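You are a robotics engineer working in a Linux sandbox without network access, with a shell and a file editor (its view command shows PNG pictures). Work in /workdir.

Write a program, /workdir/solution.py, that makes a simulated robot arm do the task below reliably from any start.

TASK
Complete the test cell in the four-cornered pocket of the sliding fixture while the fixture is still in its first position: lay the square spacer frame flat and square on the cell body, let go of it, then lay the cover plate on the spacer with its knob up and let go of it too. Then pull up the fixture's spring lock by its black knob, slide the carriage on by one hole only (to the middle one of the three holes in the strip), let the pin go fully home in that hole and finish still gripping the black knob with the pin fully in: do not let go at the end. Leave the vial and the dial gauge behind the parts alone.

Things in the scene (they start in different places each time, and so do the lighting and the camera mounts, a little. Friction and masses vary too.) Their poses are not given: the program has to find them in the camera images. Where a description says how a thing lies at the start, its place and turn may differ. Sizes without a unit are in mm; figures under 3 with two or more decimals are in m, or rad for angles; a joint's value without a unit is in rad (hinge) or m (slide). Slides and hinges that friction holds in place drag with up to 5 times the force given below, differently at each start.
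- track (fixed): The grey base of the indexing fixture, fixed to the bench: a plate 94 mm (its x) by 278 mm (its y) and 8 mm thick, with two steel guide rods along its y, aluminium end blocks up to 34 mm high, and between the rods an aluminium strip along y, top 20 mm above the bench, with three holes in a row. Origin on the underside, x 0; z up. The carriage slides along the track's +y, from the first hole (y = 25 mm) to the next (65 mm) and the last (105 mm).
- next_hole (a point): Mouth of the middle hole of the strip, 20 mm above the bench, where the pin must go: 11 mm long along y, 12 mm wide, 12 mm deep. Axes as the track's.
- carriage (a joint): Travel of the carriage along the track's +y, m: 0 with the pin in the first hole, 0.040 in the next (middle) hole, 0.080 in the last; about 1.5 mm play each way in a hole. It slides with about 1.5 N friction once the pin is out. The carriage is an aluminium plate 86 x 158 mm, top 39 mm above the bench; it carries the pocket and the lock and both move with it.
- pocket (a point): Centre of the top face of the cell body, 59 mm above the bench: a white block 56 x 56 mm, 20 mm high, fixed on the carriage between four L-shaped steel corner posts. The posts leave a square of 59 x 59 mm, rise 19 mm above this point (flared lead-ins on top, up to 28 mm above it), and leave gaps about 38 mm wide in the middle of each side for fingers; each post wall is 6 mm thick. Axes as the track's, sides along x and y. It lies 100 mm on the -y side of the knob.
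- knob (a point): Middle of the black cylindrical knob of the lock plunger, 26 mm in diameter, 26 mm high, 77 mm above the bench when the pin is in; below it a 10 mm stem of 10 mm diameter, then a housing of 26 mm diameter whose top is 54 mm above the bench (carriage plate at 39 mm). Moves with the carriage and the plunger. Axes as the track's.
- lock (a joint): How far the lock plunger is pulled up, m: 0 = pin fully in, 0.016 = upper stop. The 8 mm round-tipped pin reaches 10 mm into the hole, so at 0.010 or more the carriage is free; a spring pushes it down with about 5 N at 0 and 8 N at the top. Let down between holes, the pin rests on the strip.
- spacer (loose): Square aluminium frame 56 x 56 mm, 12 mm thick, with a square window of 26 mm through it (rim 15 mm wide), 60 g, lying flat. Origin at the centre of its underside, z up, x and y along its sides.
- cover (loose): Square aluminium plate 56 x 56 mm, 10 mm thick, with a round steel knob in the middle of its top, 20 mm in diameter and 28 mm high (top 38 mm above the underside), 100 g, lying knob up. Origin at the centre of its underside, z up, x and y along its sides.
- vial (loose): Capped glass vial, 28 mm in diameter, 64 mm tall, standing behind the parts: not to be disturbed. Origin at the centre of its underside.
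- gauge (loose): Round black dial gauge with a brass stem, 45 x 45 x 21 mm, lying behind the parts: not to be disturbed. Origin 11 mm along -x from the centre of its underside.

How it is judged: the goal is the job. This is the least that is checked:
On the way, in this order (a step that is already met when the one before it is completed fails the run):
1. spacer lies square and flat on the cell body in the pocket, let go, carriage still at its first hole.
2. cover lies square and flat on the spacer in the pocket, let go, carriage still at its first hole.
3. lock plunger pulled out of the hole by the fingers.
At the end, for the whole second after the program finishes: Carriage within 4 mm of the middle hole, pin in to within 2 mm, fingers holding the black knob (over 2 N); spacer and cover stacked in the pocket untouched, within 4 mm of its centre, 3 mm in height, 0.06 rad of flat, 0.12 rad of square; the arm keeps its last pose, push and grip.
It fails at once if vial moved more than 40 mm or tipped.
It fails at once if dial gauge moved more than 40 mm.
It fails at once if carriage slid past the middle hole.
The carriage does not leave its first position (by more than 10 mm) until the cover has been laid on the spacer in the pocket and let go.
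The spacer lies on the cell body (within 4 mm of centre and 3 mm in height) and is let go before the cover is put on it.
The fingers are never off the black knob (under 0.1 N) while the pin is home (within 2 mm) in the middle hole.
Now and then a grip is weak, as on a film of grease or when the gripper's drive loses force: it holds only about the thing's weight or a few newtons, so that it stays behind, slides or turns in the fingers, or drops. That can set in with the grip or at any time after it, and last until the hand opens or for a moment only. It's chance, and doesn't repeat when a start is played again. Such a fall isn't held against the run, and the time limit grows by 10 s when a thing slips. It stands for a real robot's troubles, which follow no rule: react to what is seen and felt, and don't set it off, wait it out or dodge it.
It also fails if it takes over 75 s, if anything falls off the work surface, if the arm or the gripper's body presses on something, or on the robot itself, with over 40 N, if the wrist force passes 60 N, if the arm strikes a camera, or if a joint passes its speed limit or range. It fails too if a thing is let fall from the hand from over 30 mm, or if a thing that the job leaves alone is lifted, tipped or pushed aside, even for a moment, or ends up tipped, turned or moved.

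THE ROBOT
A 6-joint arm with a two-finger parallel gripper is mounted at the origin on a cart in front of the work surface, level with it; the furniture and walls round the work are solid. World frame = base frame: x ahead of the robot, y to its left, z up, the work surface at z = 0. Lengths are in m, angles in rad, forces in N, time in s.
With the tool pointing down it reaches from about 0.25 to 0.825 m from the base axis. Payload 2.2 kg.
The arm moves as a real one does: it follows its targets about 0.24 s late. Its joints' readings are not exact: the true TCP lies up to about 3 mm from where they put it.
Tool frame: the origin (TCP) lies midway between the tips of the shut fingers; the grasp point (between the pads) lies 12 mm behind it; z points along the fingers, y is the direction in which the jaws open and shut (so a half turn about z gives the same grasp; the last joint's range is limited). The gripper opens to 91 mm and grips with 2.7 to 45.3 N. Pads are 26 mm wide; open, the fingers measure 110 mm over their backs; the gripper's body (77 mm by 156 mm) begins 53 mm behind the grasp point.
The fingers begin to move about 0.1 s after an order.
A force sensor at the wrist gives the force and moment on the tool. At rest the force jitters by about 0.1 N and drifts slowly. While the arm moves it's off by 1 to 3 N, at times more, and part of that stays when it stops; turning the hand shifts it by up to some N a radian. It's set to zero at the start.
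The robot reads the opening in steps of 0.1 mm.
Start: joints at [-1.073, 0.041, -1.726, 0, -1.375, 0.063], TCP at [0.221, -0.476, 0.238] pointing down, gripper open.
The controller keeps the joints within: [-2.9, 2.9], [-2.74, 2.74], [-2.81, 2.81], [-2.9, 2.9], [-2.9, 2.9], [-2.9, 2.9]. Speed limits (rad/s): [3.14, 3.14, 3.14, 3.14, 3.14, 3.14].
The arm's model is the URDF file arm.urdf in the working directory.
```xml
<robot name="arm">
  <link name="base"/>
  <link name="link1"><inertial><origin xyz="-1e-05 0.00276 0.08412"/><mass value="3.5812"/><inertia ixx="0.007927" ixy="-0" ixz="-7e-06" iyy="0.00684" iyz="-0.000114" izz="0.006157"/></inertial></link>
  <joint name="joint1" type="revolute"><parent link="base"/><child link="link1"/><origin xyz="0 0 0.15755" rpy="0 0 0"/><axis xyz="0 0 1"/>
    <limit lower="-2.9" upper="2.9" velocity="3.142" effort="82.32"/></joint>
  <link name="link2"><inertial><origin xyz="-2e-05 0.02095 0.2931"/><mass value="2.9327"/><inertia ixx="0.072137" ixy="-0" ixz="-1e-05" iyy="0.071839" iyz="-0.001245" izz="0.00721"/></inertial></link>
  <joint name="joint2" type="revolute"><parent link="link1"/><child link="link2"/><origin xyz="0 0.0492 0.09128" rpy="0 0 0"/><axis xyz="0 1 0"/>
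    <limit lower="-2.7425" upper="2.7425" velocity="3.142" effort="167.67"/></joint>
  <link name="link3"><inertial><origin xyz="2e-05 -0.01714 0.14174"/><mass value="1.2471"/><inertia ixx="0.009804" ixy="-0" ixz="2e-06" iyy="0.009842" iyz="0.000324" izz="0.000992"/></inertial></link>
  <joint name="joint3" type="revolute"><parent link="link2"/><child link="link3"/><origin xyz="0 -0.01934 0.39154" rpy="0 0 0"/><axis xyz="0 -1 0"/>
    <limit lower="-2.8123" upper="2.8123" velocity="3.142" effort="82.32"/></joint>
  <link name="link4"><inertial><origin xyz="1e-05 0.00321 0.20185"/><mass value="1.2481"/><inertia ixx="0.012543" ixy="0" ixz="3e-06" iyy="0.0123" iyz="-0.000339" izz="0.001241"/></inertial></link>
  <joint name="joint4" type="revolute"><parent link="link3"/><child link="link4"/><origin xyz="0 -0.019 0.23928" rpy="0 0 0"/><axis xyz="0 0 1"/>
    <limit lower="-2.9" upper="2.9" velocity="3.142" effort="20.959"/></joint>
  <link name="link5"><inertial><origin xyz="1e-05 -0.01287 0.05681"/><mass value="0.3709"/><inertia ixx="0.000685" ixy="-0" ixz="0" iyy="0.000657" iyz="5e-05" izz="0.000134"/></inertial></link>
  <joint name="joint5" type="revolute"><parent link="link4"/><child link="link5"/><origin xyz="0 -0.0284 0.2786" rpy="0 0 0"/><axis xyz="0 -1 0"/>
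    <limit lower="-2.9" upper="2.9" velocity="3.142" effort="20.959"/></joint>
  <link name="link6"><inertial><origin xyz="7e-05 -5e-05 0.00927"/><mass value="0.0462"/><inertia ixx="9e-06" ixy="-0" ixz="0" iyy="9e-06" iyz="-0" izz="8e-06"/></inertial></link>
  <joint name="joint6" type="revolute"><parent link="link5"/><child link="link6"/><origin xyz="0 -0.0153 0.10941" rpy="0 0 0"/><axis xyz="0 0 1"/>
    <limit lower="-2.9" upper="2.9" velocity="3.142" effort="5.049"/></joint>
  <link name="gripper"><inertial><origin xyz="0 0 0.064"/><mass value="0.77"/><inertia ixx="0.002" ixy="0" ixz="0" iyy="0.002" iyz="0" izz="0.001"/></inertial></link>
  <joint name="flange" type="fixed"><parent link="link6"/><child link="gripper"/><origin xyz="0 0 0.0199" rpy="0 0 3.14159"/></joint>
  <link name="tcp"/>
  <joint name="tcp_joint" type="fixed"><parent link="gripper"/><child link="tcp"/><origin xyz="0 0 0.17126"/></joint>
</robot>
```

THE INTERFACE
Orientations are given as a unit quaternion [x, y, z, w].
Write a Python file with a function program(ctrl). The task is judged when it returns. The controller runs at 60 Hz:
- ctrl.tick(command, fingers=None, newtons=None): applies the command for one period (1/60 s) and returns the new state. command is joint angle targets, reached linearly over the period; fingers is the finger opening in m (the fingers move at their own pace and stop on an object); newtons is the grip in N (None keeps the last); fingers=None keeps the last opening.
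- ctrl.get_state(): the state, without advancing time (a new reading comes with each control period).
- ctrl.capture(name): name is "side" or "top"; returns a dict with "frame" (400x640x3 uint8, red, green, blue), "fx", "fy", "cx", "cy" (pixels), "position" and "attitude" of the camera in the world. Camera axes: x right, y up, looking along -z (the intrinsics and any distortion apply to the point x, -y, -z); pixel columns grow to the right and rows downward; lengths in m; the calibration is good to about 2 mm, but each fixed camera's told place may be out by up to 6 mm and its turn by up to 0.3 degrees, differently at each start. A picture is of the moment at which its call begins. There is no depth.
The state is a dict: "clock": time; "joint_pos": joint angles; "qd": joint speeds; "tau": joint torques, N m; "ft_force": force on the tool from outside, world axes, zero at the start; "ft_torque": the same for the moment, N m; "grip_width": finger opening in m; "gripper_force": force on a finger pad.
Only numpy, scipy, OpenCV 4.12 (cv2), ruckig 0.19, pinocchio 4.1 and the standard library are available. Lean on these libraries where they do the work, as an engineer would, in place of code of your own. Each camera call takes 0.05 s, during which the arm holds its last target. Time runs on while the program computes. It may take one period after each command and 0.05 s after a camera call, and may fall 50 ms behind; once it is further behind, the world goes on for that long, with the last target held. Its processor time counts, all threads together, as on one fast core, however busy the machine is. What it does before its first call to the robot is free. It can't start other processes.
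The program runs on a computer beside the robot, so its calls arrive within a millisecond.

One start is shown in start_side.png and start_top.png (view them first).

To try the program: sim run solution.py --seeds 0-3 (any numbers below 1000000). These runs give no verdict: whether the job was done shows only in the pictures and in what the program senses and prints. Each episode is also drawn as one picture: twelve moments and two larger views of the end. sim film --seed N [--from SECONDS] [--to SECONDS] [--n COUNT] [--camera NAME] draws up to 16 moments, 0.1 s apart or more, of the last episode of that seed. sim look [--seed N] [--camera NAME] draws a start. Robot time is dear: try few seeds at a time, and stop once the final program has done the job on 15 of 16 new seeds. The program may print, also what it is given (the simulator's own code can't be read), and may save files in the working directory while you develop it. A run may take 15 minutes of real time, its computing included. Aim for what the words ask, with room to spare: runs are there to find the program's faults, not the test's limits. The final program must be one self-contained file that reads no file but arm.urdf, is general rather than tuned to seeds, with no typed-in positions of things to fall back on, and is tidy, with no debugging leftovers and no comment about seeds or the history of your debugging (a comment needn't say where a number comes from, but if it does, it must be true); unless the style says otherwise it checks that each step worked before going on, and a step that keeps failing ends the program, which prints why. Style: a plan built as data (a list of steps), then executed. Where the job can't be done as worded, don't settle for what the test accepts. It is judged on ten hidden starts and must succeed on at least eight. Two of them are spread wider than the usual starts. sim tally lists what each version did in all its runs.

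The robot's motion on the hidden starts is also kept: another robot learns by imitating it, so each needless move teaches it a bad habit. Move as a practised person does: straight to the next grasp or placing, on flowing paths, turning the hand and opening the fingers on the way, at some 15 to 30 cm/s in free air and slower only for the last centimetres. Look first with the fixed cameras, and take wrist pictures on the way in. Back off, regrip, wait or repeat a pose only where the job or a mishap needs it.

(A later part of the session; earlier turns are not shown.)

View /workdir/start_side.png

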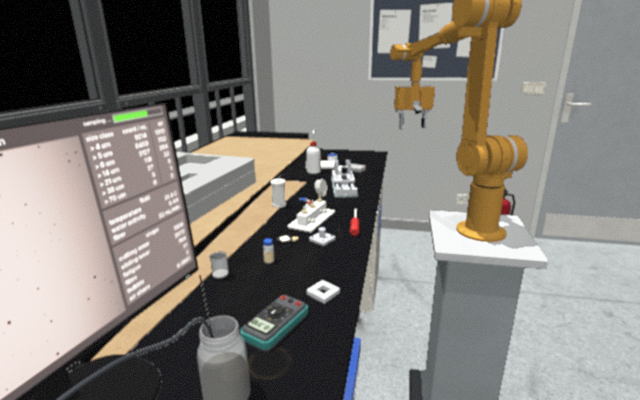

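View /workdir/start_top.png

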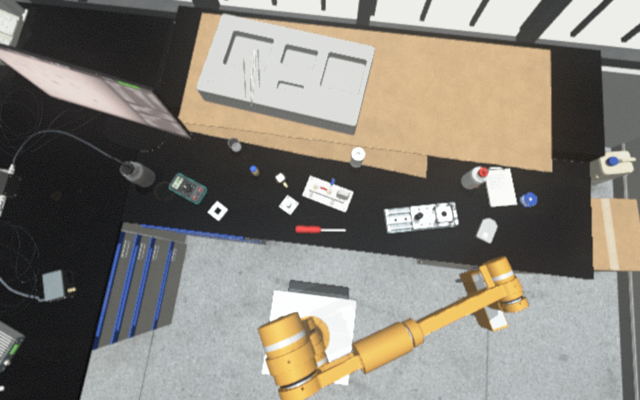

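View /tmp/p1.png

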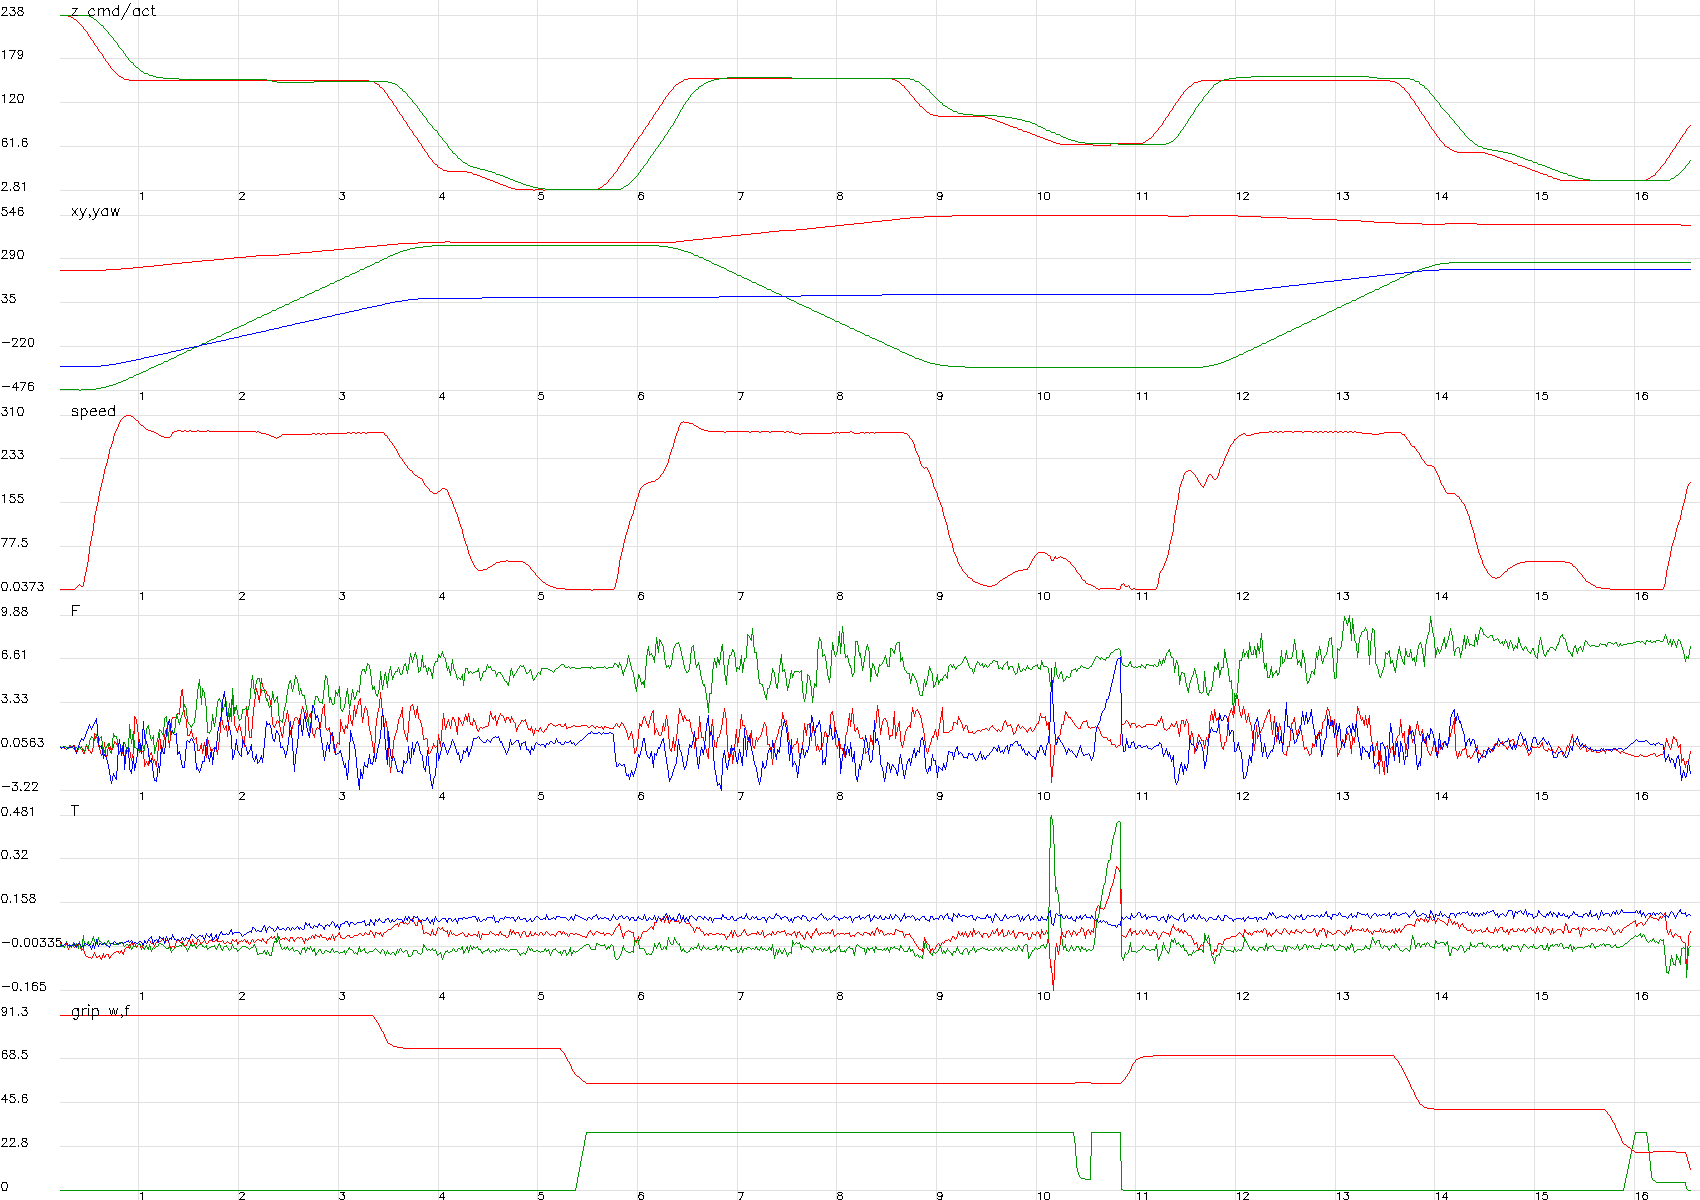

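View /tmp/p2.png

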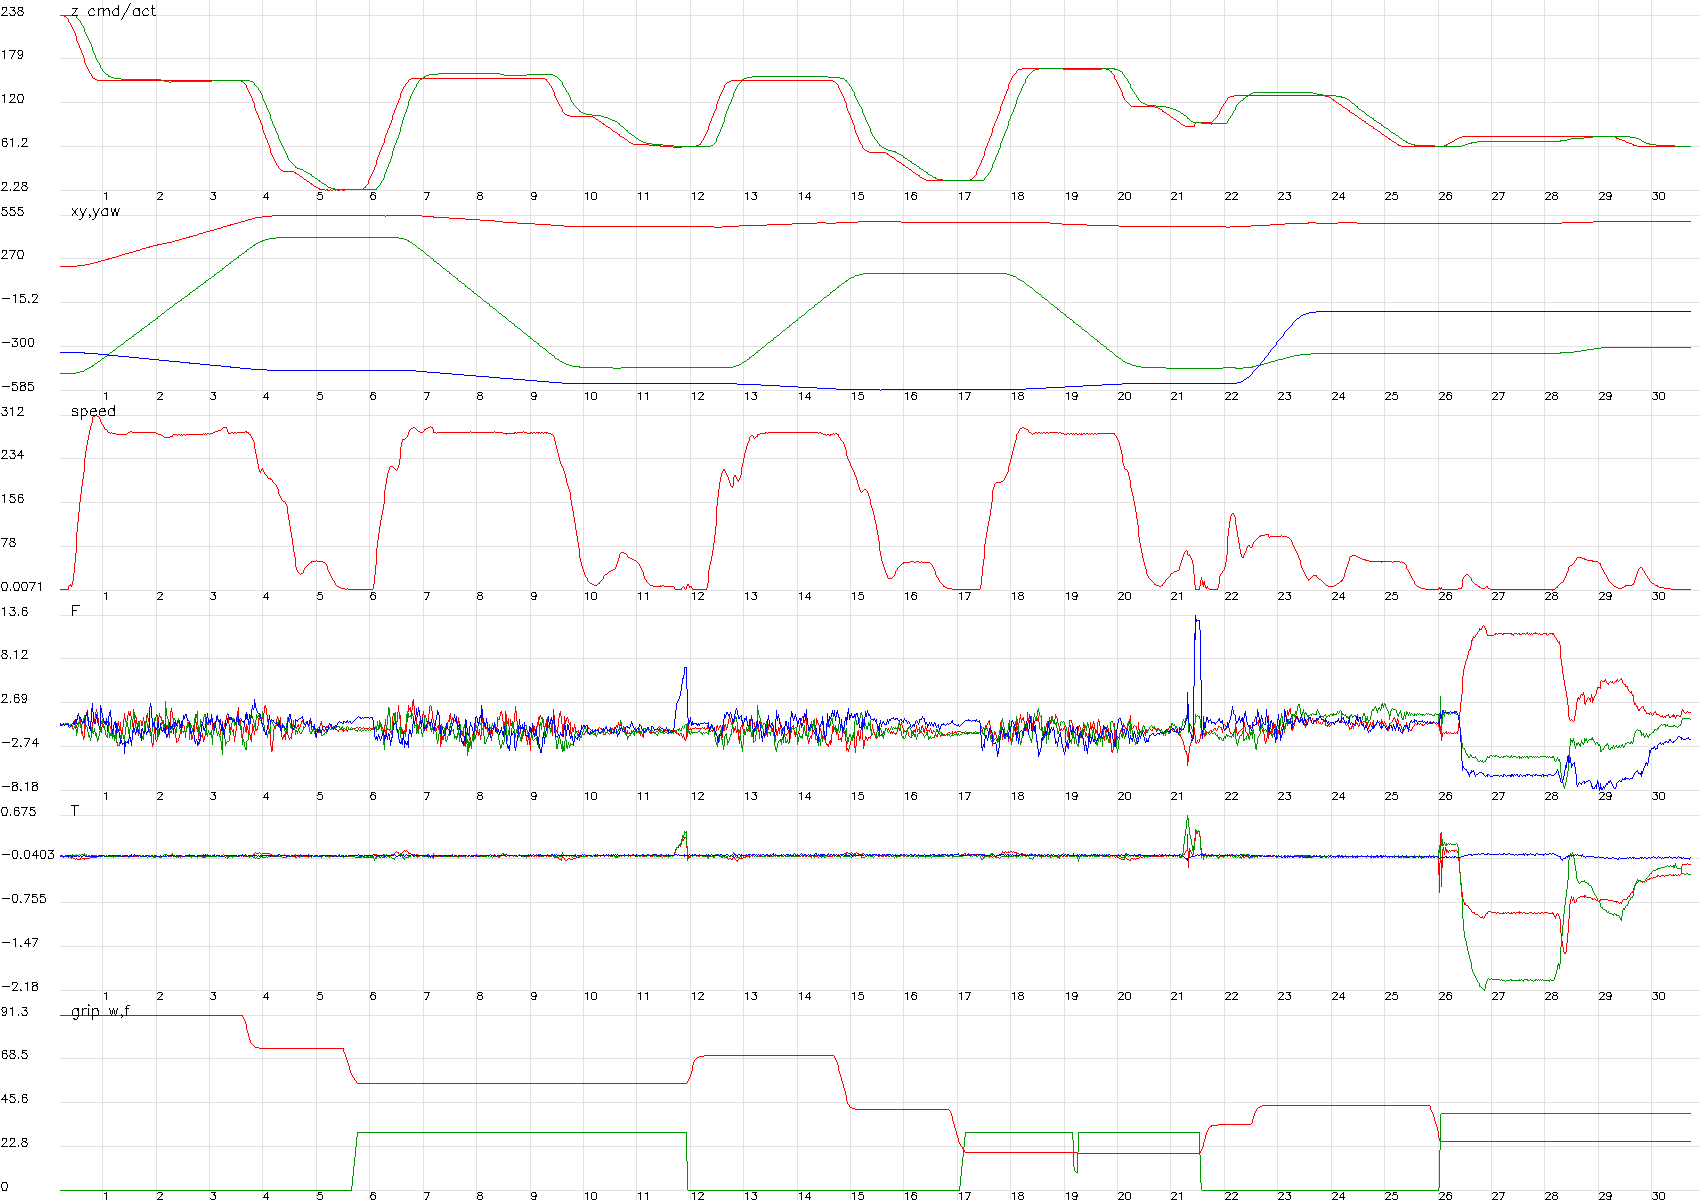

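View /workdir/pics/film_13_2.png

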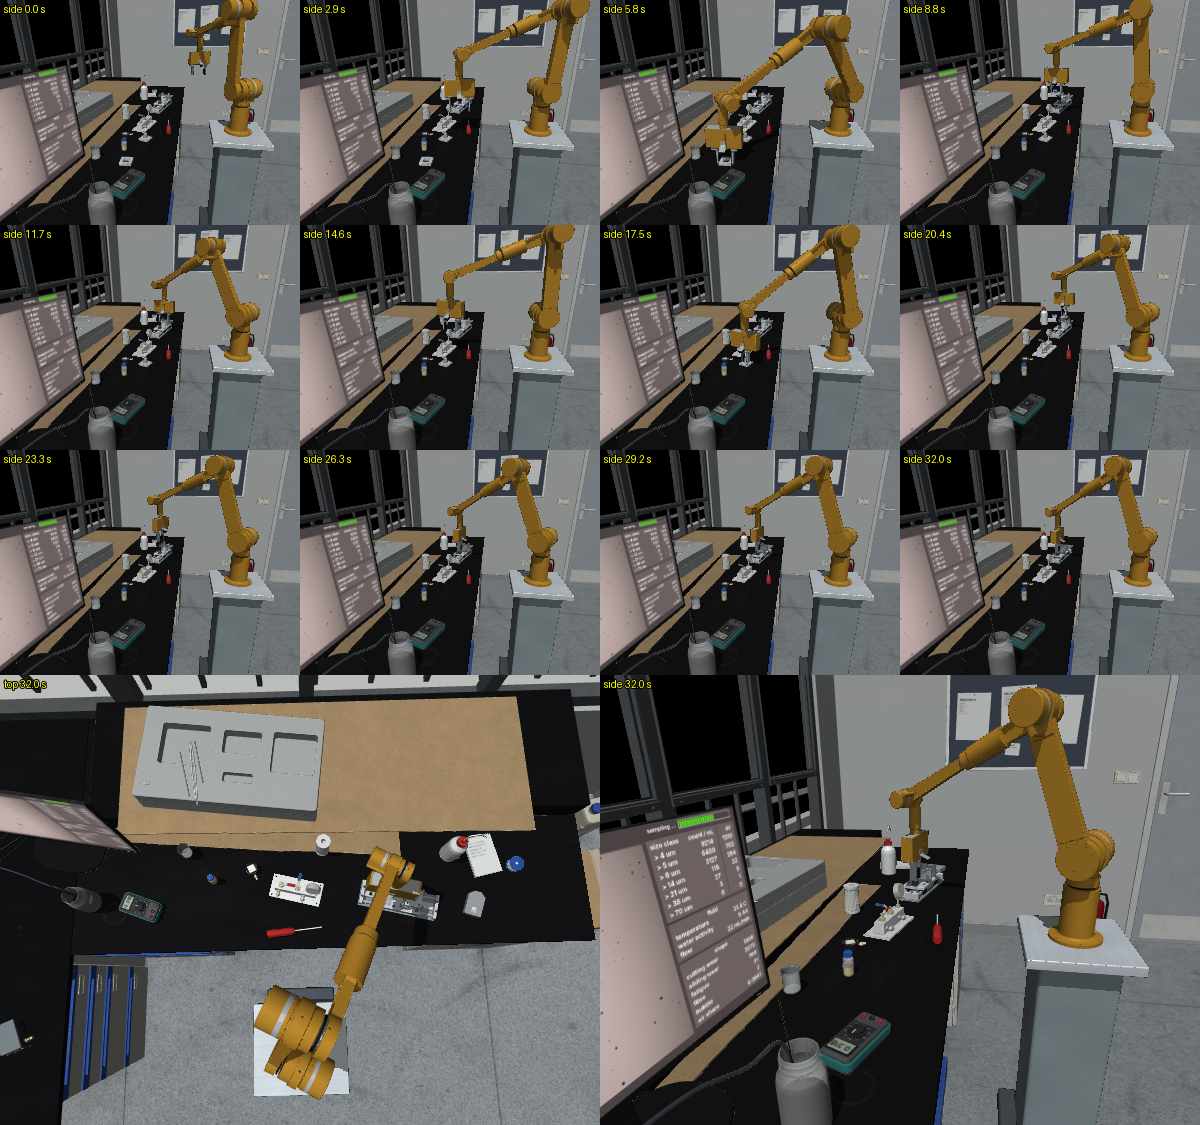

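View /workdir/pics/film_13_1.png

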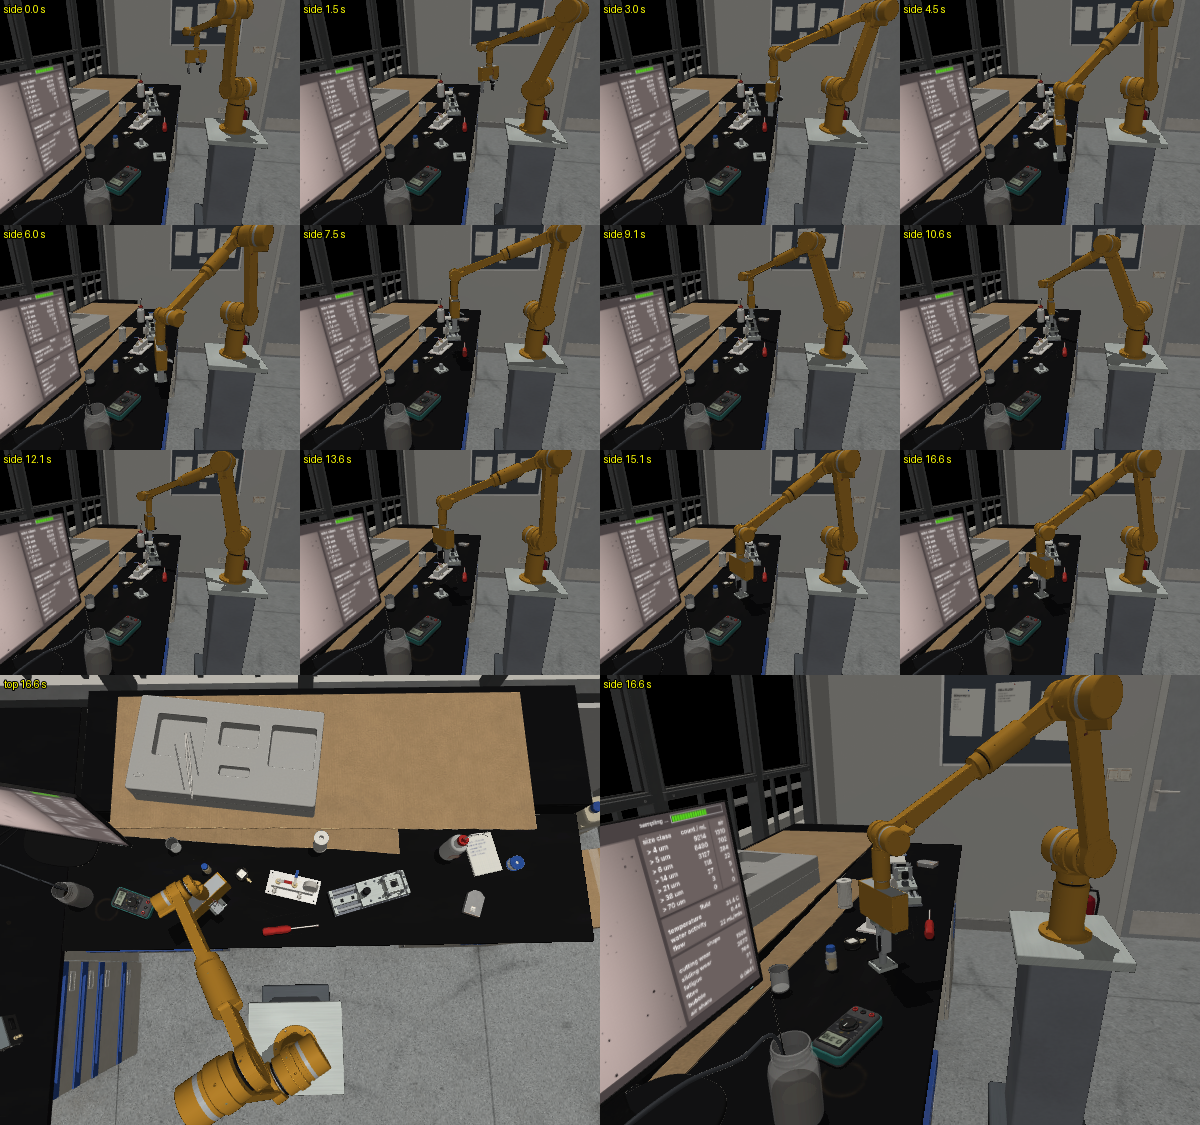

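```bash
cd /workdir; python3 plot.py 272594 9.0 11.0 4; echo; python3 plot.py 272594 16.05 16.6 2; echo; python3 plot.py 258866 19.05 19.35 1; echo; python3 plot.py 258866 20.4 21.7 3;echo; python3 plot.py 258866 25.8 30.5 8; python3 - <<'E'
import pickle,numpy as np,cv2
log,pics=pickle.load(open('data/run_258866.pkl','rb'))
t=np.array([l[3]['clock'] for l in log]);C=np.array([l[0] for l in log]);A=np.array([l[3]['joint_pos'] for l in log]);V=np.array([l[3]['qd'] for l in log])
tt=np.arange(t[0],t[-1],1/60);ix=np.searchsorted(t,tt+1e-6)-1;C=C[ix];A=np.array([np.interp(tt,t,a) for a in A.T]).T;V=np.gradient(A,axis=0)*60
from scipy.signal import lfilter
from scipy.optimize import least_squares
def f(c,d,tau):
    c=np.interp(tt-d,tt,c);a=np.exp(-1/60/tau);return lfilter([1-a],[1,-a],c-c[0])+c[0]
im=np.full((1200,1700,3),255,np.uint8)
for j in range(6):
    r=least_squares(lambda p:f(C[:,j],p[0],p[1])-A[:,j]-p[2]*np.tanh(V[:,j]/.01),[.1,.14,0.001],loss='soft_l1',f_scale=.001);print(j,r.x,r.fun.std())
    e=f(C[:,j],*r.x[:2])-A[:,j]
    for y,c in [(e*1e4,(0,0,255)),(V[:,j]*150,(255,0,0)),(0*e,(0,0,0))]: cv2.polylines(im,[np.c_[tt*55,200*j+100-y].astype(np.int32)],False,c)
cv2.imwrite('/tmp/p.png',im)
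E
```

View /tmp/p.png

```text
9.01 [ 542.3 -345.   102.4  269.1] [ 537.8 -326.6  125.1  272.2] [ 0.6  5.4 -2.3] [ 0.3 -2.2  9.8] 55.7 30.1
9.07 [ 542.3 -345.   102.1  269.1] [ 539.  -332.6  116.9  272.4] [ 1.1  5.3 -1.3] [ 0.7 -2.   9.5] 55.7 30.1
9.14 [ 542.3 -345.   102.1  269.1] [ 540.  -336.6  110.8  272.1] [ 1.2  6.2 -0.4] [ 1.5 -2.6  9.8] 55.7 30.1
9.21 [ 542.3 -345.   102.1  269.1] [ 540.7 -339.4  106.9  271.7] [ 1.7  6.   0.1] [ 3.2 -0.6 10.4] 55.7 30.1
9.28 [ 542.3 -345.   102.1  269.1] [ 541.3 -341.3  104.9  271.2] [ 1.3  6.4 -0.8] [ 3.3 -2.  11.1] 55.7 30.1
9.34 [ 542.3 -345.   102.1  269.1] [ 541.8 -342.5  103.9  270.8] [ 1.1  5.9 -0.6] [ 5.  -1.8 10.9] 55.7 30.1
9.41 [ 542.3 -345.   102.1  269.1] [ 542.1 -343.4  103.4  270.4] [ 1.2  6.4 -0.9] [ 4.6 -1.7 10.7] 55.7 30.1
9.47 [ 542.3 -345.   101.4  269.1] [ 542.3 -344.   103.   270. ] [ 1.3  5.9 -0.7] [ 4.5 -1.3  9.8] 55.7 30.1
9.54 [ 542.3 -345.    98.7  269.1] [ 542.3 -344.3  102.7  269.7] [ 1.4  6.3 -0.4] [ 3.8 -1.5 10.5] 55.7 30.1
9.61 [ 542.3 -345.    95.4  269.1] [ 542.4 -344.6  102.2  269.5] [ 1.1  6.4 -0.3] [ 6.2 -1.6 10.6] 55.7 30.1
9.68 [ 542.3 -345.    92.1  269.1] [ 542.8 -345.   101.3  269.3] [ 1.8  6.1 -0.5] [ 3.3 -1.6 10.1] 55.7 30.1
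9.74 [ 542.3 -345.    88.7  269.1] [ 543.4 -345.5   99.8  269.2] [ 1.7  6.   0.2] [ 3.9 -1.8 10.6] 55.7 30.1
9.81 [ 542.3 -345.    85.4  269.1] [ 544.2 -346.    98.   269.1] [ 1.6  5.5  0.4] [ 3.7 -1.4 11.2] 55.7 30.1
9.88 [ 542.3 -345.    82.1  269.1] [ 545.1 -346.5   95.9  269.1] [ 1.4  5.9 -0.1] [ 3.8 -0.6  9.1] 55.7 30.1
9.94 [ 542.3 -345.    78.7  269.1] [ 545.9 -347.    93.6  269.1] [ 1.5  5.8 -0.6] [ 2.6 -3.7  9.3] 55.7 30.1
10.01 [ 542.3 -345.    75.4  269.1] [ 545.4 -346.7   89.9  269.1] [ 1.7  6.2 -0.2] [ 5.  -1.6 10.2] 55.7 30.1
10.07 [ 542.3 -345.    72.1  269.1] [ 544.5 -346.2   85.6  269. ] [ 2.2  6.  -0.3] [ 3.9  0.3  9.7] 55.7 30.1
10.14 [ 542.3 -345.    68.7  269.1] [ 543.5 -345.8   81.5  269. ] [-0.3  4.5  2.4] [-8.1 46.9 12.8] 55.7 30.1
10.21 [ 542.3 -345.    65.6  269.1] [ 542.9 -345.8   77.9  268.5] [ 0.6  5.5  0.2] [  0.6  21.3  11.8] 55.7 30.1
10.28 [ 542.3 -345.    64.1  269.1] [ 542.8 -345.6   74.1  268.6] [ 1.7  4.9  0.1] [ 3.3 -1.7  9.7] 55.7 30.1
10.34 [ 542.3 -345.    64.3  269.1] [ 542.6 -345.5   70.5  268.6] [ 2.2  5.3 -0.3] [ 4.4 -1.1 10. ] 55.7 30.1
10.41 [ 542.3 -345.    64.3  269.1] [ 542.3 -345.4   67.8  268.6] [ 1.5  5.7 -0.8] [ 3.6 -0.6 10.5] 55.9 12.7
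10.47 [ 542.3 -345.    63.9  269.1] [ 542.2 -345.3   66.2  268.6] [ 1.9  6.  -0.6] [ 5.8 -1.6 10.6] 56.0 5.8
10.54 [ 542.3 -345.    63.5  269.1] [ 542.2 -345.3   65.3  268.6] [ 1.4  6.  -0.7] [ 4.  -1.8  9.9] 56.0 5.5
10.61 [ 542.3 -345.    63.1  269.1] [ 542.3 -345.3   64.9  268.6] [ 1.5  6.8  1.4] [ 13.7   8.8   9.4] 55.6 30.1
10.68 [ 542.3 -345.    62.7  269.1] [ 542.4 -345.4   64.9  268.6] [ 0.7  6.6  2.7] [ 13.2  21.6   9.2] 55.6 30.1
10.74 [ 542.3 -345.    62.3  269.1] [ 542.5 -345.5   64.8  268.6] [ 0.6  6.9  4.3] [ 20.4  31.8   7.5] 55.6 30.1
10.81 [ 542.5 -345.5   64.8  268.6] [ 542.6 -345.5   64.7  268.6] [-0.   7.3  6.3] [ 29.   45.2   6.7] 55.6 30.1
10.88 [ 542.5 -345.5   64.8  268.6] [ 542.7 -345.6   64.4  268.6] [ 1.7  6.1 -0.4] [ 3.3 -5.5  9.7] 57.0 0.0
10.94 [ 542.5 -345.5   64.8  268.6] [ 542.7 -345.6   64.   268.6] [ 1.5  6.4  0. ] [ 6.4  0.9  9.7] 62.4 0.0

16.06 [ 491.5  269.9   15.1  757.2] [ 491.6  269.9   15.1  757.2] [-0.6  7.8  0.4] [  8.6   4.5  12.8] 19.3 30.0
16.09 [ 491.5  269.9   15.6  757.2] [ 491.6  269.9   15.1  757.2] [-0.7  7.8  0.4] [  7.2   4.   12.3] 19.3 30.0
16.12 [ 491.5  269.9   16.8  757.2] [ 491.6  269.9   15.1  757.2] [-0.7  7.9  0.5] [  8.7   1.6  11.2] 19.3 30.0
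16.16 [ 491.5  269.9   18.9  757.2] [ 491.6  269.9   15.1  757.2] [-0.5  7.9  0.2] [ 10.9   2.   11.8] 19.6 12.6
16.19 [ 491.5  269.9   22.1  757.2] [ 491.6  269.9   15.1  757.2] [-0.5  7.9  0.2] [  9.7   2.4  12. ] 19.9 5.2
16.23 [ 491.5  269.9   26.2  757.2] [ 491.6  269.9   15.1  757.2] [-0.7  8.   0.2] [  9.9   1.3  11.8] 19.9 4.1
16.26 [ 491.5  269.9   31.3  757.2] [ 491.6  269.9   15.1  757.2] [-0.5  7.9  0.2] [ 10.5   2.3  12.2] 19.9 3.9
16.29 [ 491.5  269.9   37.2  757.2] [ 491.6  269.9   15.1  757.2] [-0.5  8.   0.1] [ 11.2   2.2  11.2] 19.9 3.8
16.32 [ 491.5  269.9   43.6  757.2] [ 491.4  269.8   15.4  757.2] [ 0.6  8.2 -0.9] [  6.3 -10.1  11.2] 19.9 3.8
16.36 [ 491.5  269.9   50.2  757.2] [ 490.5  269.3   16.7  757.2] [-0.2  8.  -1.2] [ 5.9 -6.5 12.1] 19.9 3.8
16.39 [ 491.5  269.9   56.9  757.2] [ 489.6  268.6   18.9  757.2] [ 0.8  8.1 -1. ] [ 2.8 -7.  11.9] 19.9 3.8
16.43 [ 491.5  269.9   63.5  757.2] [ 488.6  268.1   21.9  757.2] [ 0.6  7.4 -0.9] [ 4.1 -3.2 10.8] 19.7 3.8
16.46 [ 491.5  269.8   70.2  757.2] [ 487.7  267.5   25.7  757.2] [ 0.2  7.9 -1.7] [ 3.2 -7.2 13.3] 19.7 3.8
16.49 [ 491.5  269.5   76.9  756.9] [ 487.   267.    30.2  757.2] [-0.9  7.1 -1.8] [ 1.  -0.6 11.6] 19.6 3.8
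16.52 [ 491.6  268.8   83.5  756.3] [ 486.9  266.9   35.7  757.2] [-1.1  6.8 -2.2] [-10.8 -11.8  10.8] 18.2 0.8
16.56 [ 491.7  267.3   90.2  755.2] [ 487.3  267.2   41.9  757.2] [-0.3  7.5 -2. ] [ 5.3 -0.3 11. ] 10.8 0.0

19.05 [  491.9  -173.7   165.4 -1872.7] [  494.1  -105.3   164.6 -1883.6] [-2.7 -0.6 -2.3] [-0.1  1.4  1.6] 19.3 30.0
19.07 [  491.7  -178.3   165.4 -1871.7] [  493.9  -109.9   164.6 -1882.6] [-2.9 -1.2 -2.7] [-0.6  0.9  2.3] 19.3 30.0
19.08 [  491.5  -183.    165.4 -1870.6] [  493.7  -114.6   164.7 -1881.5] [-1.2 -2.  -3. ] [ 1.   0.7  2.2] 19.3 30.0
19.10 [  491.3  -187.6   165.4 -1869.6] [  493.5  -119.2   164.7 -1880.5] [ 0.4 -1.9 -1.7] [ 0.6 -0.2  1.4] 19.3 30.0
19.12 [  491.   -192.3   165.4 -1868.6] [  493.3  -123.8   164.7 -1879.5] [ 0.5 -2.  -0.1] [-0.6 -0.1  1.5] 19.3 30.0
19.13 [  490.8  -197.    165.4 -1867.5] [  493.2  -128.4   164.7 -1878.4] [ 0.4 -2.4 -1.3] [ 0.3  0.1  1.9] 19.3 30.0
19.15 [  490.6  -201.6   165.4 -1866.5] [  493.   -133.1   164.8 -1877.4] [-0.2 -1.4 -0.7] [ 0.5 -0.3  1.4] 19.3 30.0
19.17 [  490.3  -206.3   165.4 -1865.4] [  492.8  -137.7   164.8 -1876.3] [-1.5 -0.2 -0.4] [ 0.4  0.3  1.4] 19.3 22.4
19.18 [  490.1  -210.9   165.4 -1864.4] [  492.6  -142.3   164.8 -1875.3] [-0.9 -1.2 -0.8] [ 0.8 -0.6  4.2] 19.6 13.8
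19.20 [  489.9  -215.6   165.4 -1863.3] [  492.4  -147.    164.9 -1874.3] [-2.4 -2.1 -1. ] [ 1.2 -0.1  1.6] 19.6 10.9
19.22 [  489.7  -220.3   165.4 -1862.3] [  492.3  -151.6   164.9 -1873.2] [-1.1 -1.3 -0.8] [ 1.   1.4  1.1] 19.6 9.7
19.23 [  489.4  -224.9   165.4 -1861.2] [  492.1  -156.2   164.9 -1872.2] [-1.2 -2.3 -0.4] [ 0.8  0.2  1.7] 19.6 9.2
19.25 [  489.2  -229.6   165.4 -1860.2] [  491.9  -160.9   165.  -1871.2] [-1.3 -2.5 -0.3] [ 1.5  0.9  2.2] 19.6 8.9
19.27 [  489.   -234.3   165.4 -1859.2] [  491.7  -165.5   165.  -1870.1] [-0.3 -2.7 -2.2] [ 0.1 -8.1  0.2] 19.2 30.2
19.28 [  488.8  -238.9   165.4 -1858.1] [  491.5  -170.1   164.9 -1869.1] [-0.2 -1.9 -1.4] [ 0.1 -0.1  2.7] 19.0 30.0
19.30 [  488.5  -243.6   165.4 -1857.1] [  491.3  -174.7   165.  -1868.1] [-0.5 -1.5 -1. ] [-0.8 -1.2  1.4] 19.0 30.0
19.32 [  488.3  -248.2   165.4 -1856. ] [  491.1  -179.4   164.9 -1867. ] [-0.9 -1.1 -1.6] [ 0.5  0.1  2. ] 19.0 30.0
19.33 [  488.1  -252.9   165.4 -1855. ] [  490.9  -184.    164.9 -1866. ] [-1.6 -1.2 -1.4] [ 0.6  1.   2.6] 19.0 30.0
19.35 [  487.9  -257.6   165.4 -1853.9] [  490.7  -188.6   165.  -1865. ] [-1.8 -1.2 -1.4] [ 0.7  1.2  2.5] 19.0 30.0

20.40 [  478.9  -442.1   114.4 -1812.6] [  478.6  -433.2   124.3 -1812.3] [ 0.3 -1.1 -1.9] [-3.  -1.1  2.3] 19.0 30.0
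20.45 [  478.9  -442.1   114.4 -1812.6] [  478.6  -435.6   120.8 -1812. ] [-0.8 -1.1 -1.1] [-2.1  1.2  1.9] 19.0 30.0
20.50 [  478.9  -442.1   114.4 -1812.6] [  478.6  -437.3   118.5 -1811.8] [-1.1 -0.2 -1.8] [-1.5 -0.8  0.8] 19.0 30.0
20.55 [  478.9  -442.1   114.4 -1812.6] [  478.8  -438.6   117.1 -1811.8] [-0.8 -1.  -1.8] [-1.1  1.5  1.2] 19.0 30.0
20.60 [  478.9  -442.1   114.4 -1812.6] [  478.9  -439.6   116.4 -1811.8] [-0.5 -0.4 -1.4] [ 0.   0.3  1.8] 19.0 30.0
20.65 [  478.9  -442.1   114.4 -1812.6] [  479.   -440.3   115.9 -1811.9] [-0.8 -0.3 -1.2] [-0.4  0.6  1.5] 19.0 30.0
20.70 [  478.9  -442.1   114.2 -1812.6] [  479.1  -440.8   115.6 -1812. ] [-0.4 -0.3 -1.4] [ 0.6 -0.   3. ] 19.0 30.0
20.75 [  478.9  -442.1   113.2 -1812.6] [  479.1  -441.2   115.3 -1812.1] [-0.8 -0.5 -1.1] [-0.4  0.7  1.4] 19.0 30.0
20.80 [  478.9  -442.1   111.1 -1812.6] [  479.1  -441.5   115.1 -1812.2] [-0.9 -0.8 -1.1] [-0.5  1.2  1. ] 19.0 30.0
20.85 [  478.9  -442.1   108.6 -1812.6] [  479.1  -441.7   114.8 -1812.3] [-1.  -1.  -1.2] [ 1.5  0.9  2.2] 19.0 30.0
20.90 [  478.9  -442.1   106.1 -1812.6] [  479.3  -442.    114.2 -1812.4] [-1.3 -1.4 -0.9] [ 1.8  0.8  3.3] 19.0 30.0
20.95 [  478.9  -442.1   103.6 -1812.6] [  479.6  -442.4   113.4 -1812.4] [-0.7 -1.1 -0.9] [ 1.2 -0.2  1.4] 19.0 30.0
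21.00 [  478.9  -442.1   101.1 -1812.6] [  480.   -442.9   112.3 -1812.5] [-0.6 -0.6 -0.8] [ 1.9  1.2  1.8] 19.0 30.0
21.05 [  478.9  -442.1    98.6 -1812.6] [  480.5  -443.4   111.1 -1812.5] [-0.9 -0.1 -0.5] [ 0.   0.5  0.4] 19.0 30.0
21.10 [  478.9  -442.1    96.1 -1812.6] [  481.1  -443.9   109.6 -1812.6] [-0.6 -0.3 -1. ] [ 1.8  1.1  1.6] 19.0 30.0
21.15 [  478.9  -442.1    93.6 -1812.6] [  481.8  -444.5   108.1 -1812.6] [-1.4 -1.2 -0.9] [-0.5  1.3  1.4] 19.0 30.0
21.20 [  478.9  -442.1    91.1 -1812.6] [  482.   -444.7   106.  -1812.6] [-1.6 -0.7 -0.7] [-0.9 -1.4  0.9] 19.0 30.0
21.25 [  478.9  -442.1    88.9 -1812.6] [  481.5  -444.3   103.2 -1812.7] [-3.   0.3 -0.3] [ 2.5 27.7 -1.5] 19.0 30.0
21.30 [  478.9  -442.1    87.9 -1812.6] [  480.3  -443.6   100.  -1813. ] [-4.3  1.3  0.7] [11.4 66.6 -6.1] 19.0 30.0
21.35 [  478.9  -442.1    87.9 -1812.6] [  479.6  -443.3    96.9 -1813.2] [-3.  -0.2 -0.8] [12.1 37.2 -1.9] 19.0 30.0
21.40 [  478.9  -442.1    88.1 -1812.6] [  479.5  -443.2    94.  -1813.1] [-1.6 -1.  -2.1] [ 1.8 13.7 -0.2] 19.0 30.0
21.45 [  479.5  -443.2    92.7 -1813.1] [  479.6  -443.2    92.7 -1813.1] [-2.1  0.2 10.6] [ 27.   33.2   1.5] 19.0 30.0
21.50 [  479.5  -443.2    92.7 -1813.1] [  479.6  -443.3    92.6 -1813.1] [-2.1  1.1 12.9] [ 39.9  37.7   2.9] 19.0 30.0
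21.55 [  479.5  -443.2    92.7 -1813.1] [  479.6  -443.3    92.6 -1813.1] [-1.7  0.5 10.5] [ 28.6  24.5   3.6] 19.6 6.9
21.60 [  479.5  -443.2    92.7 -1813.1] [  479.8  -443.4    91.9 -1813.1] [-1.  -1.2  0.2] [-0.4 -0.9  2.7] 22.8 0.0
21.65 [  479.5  -443.2    92.7 -1813.1] [  479.6  -443.3    91.4 -1813.1] [-1.4 -0.9 -0.4] [ 2.5  5.3  2.2] 27.6 0.0
21.70 [  479.5  -443.2    92.7 -1813.1] [  479.6  -443.2    91.2 -1813.1] [-1.1 -1.   0.2] [ 3.1  0.6  2. ] 31.6 0.0

25.80 [ 502.6 -345.6   61.4 -242.5] [ 502.6 -345.7   61.7 -242.4] [-0.   1.2  0.3] [-0.4 -1.1  0.5] 44.0 0.0
25.93 [ 502.6 -345.6   61.4 -242.5] [ 502.6 -345.7   61.6 -242.4] [ 0.2  1.1  0.2] [ 0.2  0.2 -2. ] 37.1 0.0
26.07 [ 502.6 -345.6   61.4 -242.5] [ 502.7 -345.7   61.5 -242.4] [-2.1 -1.3  0.8] [-50.   39.   -2.8] 25.1 40.0
26.20 [ 502.6 -345.6   64.4 -242.5] [ 502.7 -345.7   61.5 -242.4] [-1.1  1.2  1.5] [ 6.  20.5 -1.4] 25.1 40.0
26.33 [ 502.6 -345.6   69.7 -242.5] [ 502.7 -345.7   61.5 -242.4] [-1.2  1.4  1.6] [  8.7  20.    0.2] 25.1 40.0
26.47 [ 502.6 -345.6   74.2 -242.5] [ 502.5 -345.6   61.8 -242.4] [ 5.1 -2.9 -5.5] [-68.6 -89.9   0.1] 25.1 40.0
26.60 [ 502.6 -345.6   74.4 -242.5] [ 502.5 -345.1   65.1 -242.3] [ 9.3 -3.7 -6. ] [ -87.6 -168.9    2.7] 25.1 40.0
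26.73 [ 502.6 -345.6   74.4 -242.5] [ 502.5 -345.    67.  -242.2] [11.3 -4.3 -6.3] [ -94.6 -205.     3.4] 25.1 40.0
26.87 [ 502.6 -345.6   74.4 -242.5] [ 502.5 -345.    67.6 -242.2] [12.1 -4.7 -6.3] [-100.  -218.5    3.7] 25.1 40.0
27.00 [ 502.6 -345.6   74.4 -242.5] [ 502.5 -345.    68.1 -242.2] [11.  -3.9 -6.5] [ -91.5 -199.5    3.3] 25.1 40.0
27.13 [ 502.6 -345.6   74.4 -242.5] [ 502.5 -345.    68.1 -242.2] [11.2 -4.1 -6.4] [ -91.5 -201.8    2.9] 25.1 40.0
27.27 [ 502.6 -345.6   74.4 -242.5] [ 502.5 -345.    68.1 -242.2] [11.2 -4.1 -6.4] [ -91.4 -204.3    3.1] 25.1 40.0
27.40 [ 502.6 -345.6   74.4 -242.5] [ 502.5 -345.    68.1 -242.2] [11.2 -4.1 -6.3] [ -92.7 -203.1    2.4] 25.1 40.0
27.53 [ 502.6 -345.6   74.4 -242.5] [ 502.5 -345.    68.2 -242.2] [11.2 -4.3 -6.5] [ -90.9 -201.7    3. ] 25.1 40.0
27.67 [ 502.6 -345.6   74.4 -242.5] [ 502.5 -345.    68.2 -242.2] [11.3 -4.  -6.3] [ -92.8 -201.4    2.8] 25.1 40.0
27.80 [ 502.6 -345.6   74.4 -242.5] [ 502.5 -345.    68.1 -242.2] [11.2 -4.1 -6.4] [ -91.1 -203.2    1.8] 25.1 40.0
27.93 [ 502.6 -345.6   74.4 -242.5] [ 502.5 -345.    68.2 -242.2] [11.2 -4.  -6.5] [ -92.7 -202.3    3.3] 25.1 40.0
28.07 [ 502.6 -345.6   74.4 -242.5] [ 502.5 -345.    68.2 -242.2] [11.2 -4.1 -6.3] [ -93.3 -202.9    2.5] 25.1 40.0
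28.20 [ 503.4 -342.5   74.4 -242.5] [ 502.5 -344.9   68.2 -242.1] [10.8 -4.6 -6.2] [-100.9 -195.6    3.1] 25.1 40.0
28.33 [ 505.  -336.    74.4 -242.5] [ 502.8 -343.9   68.6 -240.4] [ 6.7 -7.1 -7.3] [-145.  -121.7   -6.4] 25.1 40.0
28.47 [ 506.6 -329.6   74.4 -242.5] [ 503.7 -341.2   70.7 -242.3] [ 0.6 -3.8 -4.7] [-84.2  -2.5   0.2] 25.1 40.0
28.60 [ 508.2 -323.1   74.4 -242.5] [ 505.2 -335.    71.4 -242.5] [ 2.4 -2.5 -7.3] [-71.3 -35.    1.2] 25.1 40.0
28.73 [ 509.7 -316.6   74.4 -242.5] [ 507.1 -327.7   72.4 -241.8] [ 3.4 -2.3 -7.1] [-63.9 -39.9  -0. ] 25.1 40.0
28.87 [ 511.3 -310.1   74.4 -242.5] [ 508.8 -320.8   73.5 -241.6] [ 3.7 -1.9 -7.5] [-69.3 -49.7  -0.5] 25.1 40.0
29.00 [ 512.2 -306.7   74.4 -242.5] [ 510.4 -314.2   74.2 -241.6] [ 4.6 -2.6 -7.2] [-73.3 -73.8  -0.1] 25.1 40.0
29.13 [ 512.2 -306.7   74.4 -242.5] [ 511.7 -309.    74.6 -241. ] [ 5.5 -2.6 -7.7] [-70.6 -88.9  -3.2] 25.1 40.0
29.27 [ 512.2 -306.7   74.2 -242.5] [ 512.2 -306.7   74.7 -240.9] [ 5.3 -3.  -7.5] [-72.8 -94.6  -2.2] 25.1 40.0
29.40 [ 512.2 -306.7   70.8 -242.5] [ 512.4 -306.    74.7 -241. ] [ 5.4 -2.7 -7. ] [-76.5 -98.6  -2.7] 25.1 40.0
29.53 [ 512.2 -306.7   66.8 -242.5] [ 512.5 -305.9   74.1 -241.1] [ 4.7 -2.4 -6.8] [-70.9 -81.   -3.9] 25.1 40.0
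29.67 [ 512.2 -306.7   62.8 -242.5] [ 512.5 -305.9   73.  -241.3] [ 3.  -1.9 -6.5] [-54.2 -58.4  -2.2] 25.1 40.0
29.80 [ 512.2 -306.7   61.4 -242.5] [ 512.6 -305.9   69.1 -241.3] [ 2.  -1.4 -5.9] [-40.4 -40.8  -1.8] 25.1 40.0
29.93 [ 512.2 -306.7   61.4 -242.5] [ 512.6 -305.9   64.8 -241.4] [ 1.3 -1.7 -4.6] [-37.4 -33.   -2.3] 25.1 40.0
30.07 [ 512.2 -306.7   61.4 -242.5] [ 512.6 -305.9   63.  -241.4] [ 1.6 -0.6 -3.1] [-34.2 -22.9  -1.7] 25.1 40.0
30.20 [ 512.2 -306.7   61.4 -242.5] [ 512.6 -305.9   62.2 -241.5] [ 1.  -0.2 -2.4] [-31.1 -17.8  -2.3] 25.1 40.0
30.33 [ 512.2 -306.7   61.4 -242.5] [ 512.6 -305.9   61.8 -241.5] [ 0.8 -0.3 -1.9] [-30.2 -16.3  -0.6] 25.1 40.0
30.47 [ 512.2 -306.7   61.4 -242.5] [ 512.6 -305.9   61.6 -241.5] [ 1.1 -0.3 -1.9] [-30.7 -18.4  -3.8] 25.1 40.0
0 [0.12070654 0.11472268 0.00267015] 0.0013218931546569164
1 [0.15533736 0.09191419 0.00051892] 0.0031197678760547217
2 [0.11570458 0.13808862 0.00193244] 0.003633678379756983
3 [ 2.56477160e-01  9.09146353e-01 -1.78828665e-04] 0.0004452512500750271
4 [0.10773198 0.1249646  0.00196703] 0.00429188273429075
5 [0.09751865 0.1355708  0.00139966] 0.0008983297624759023
```

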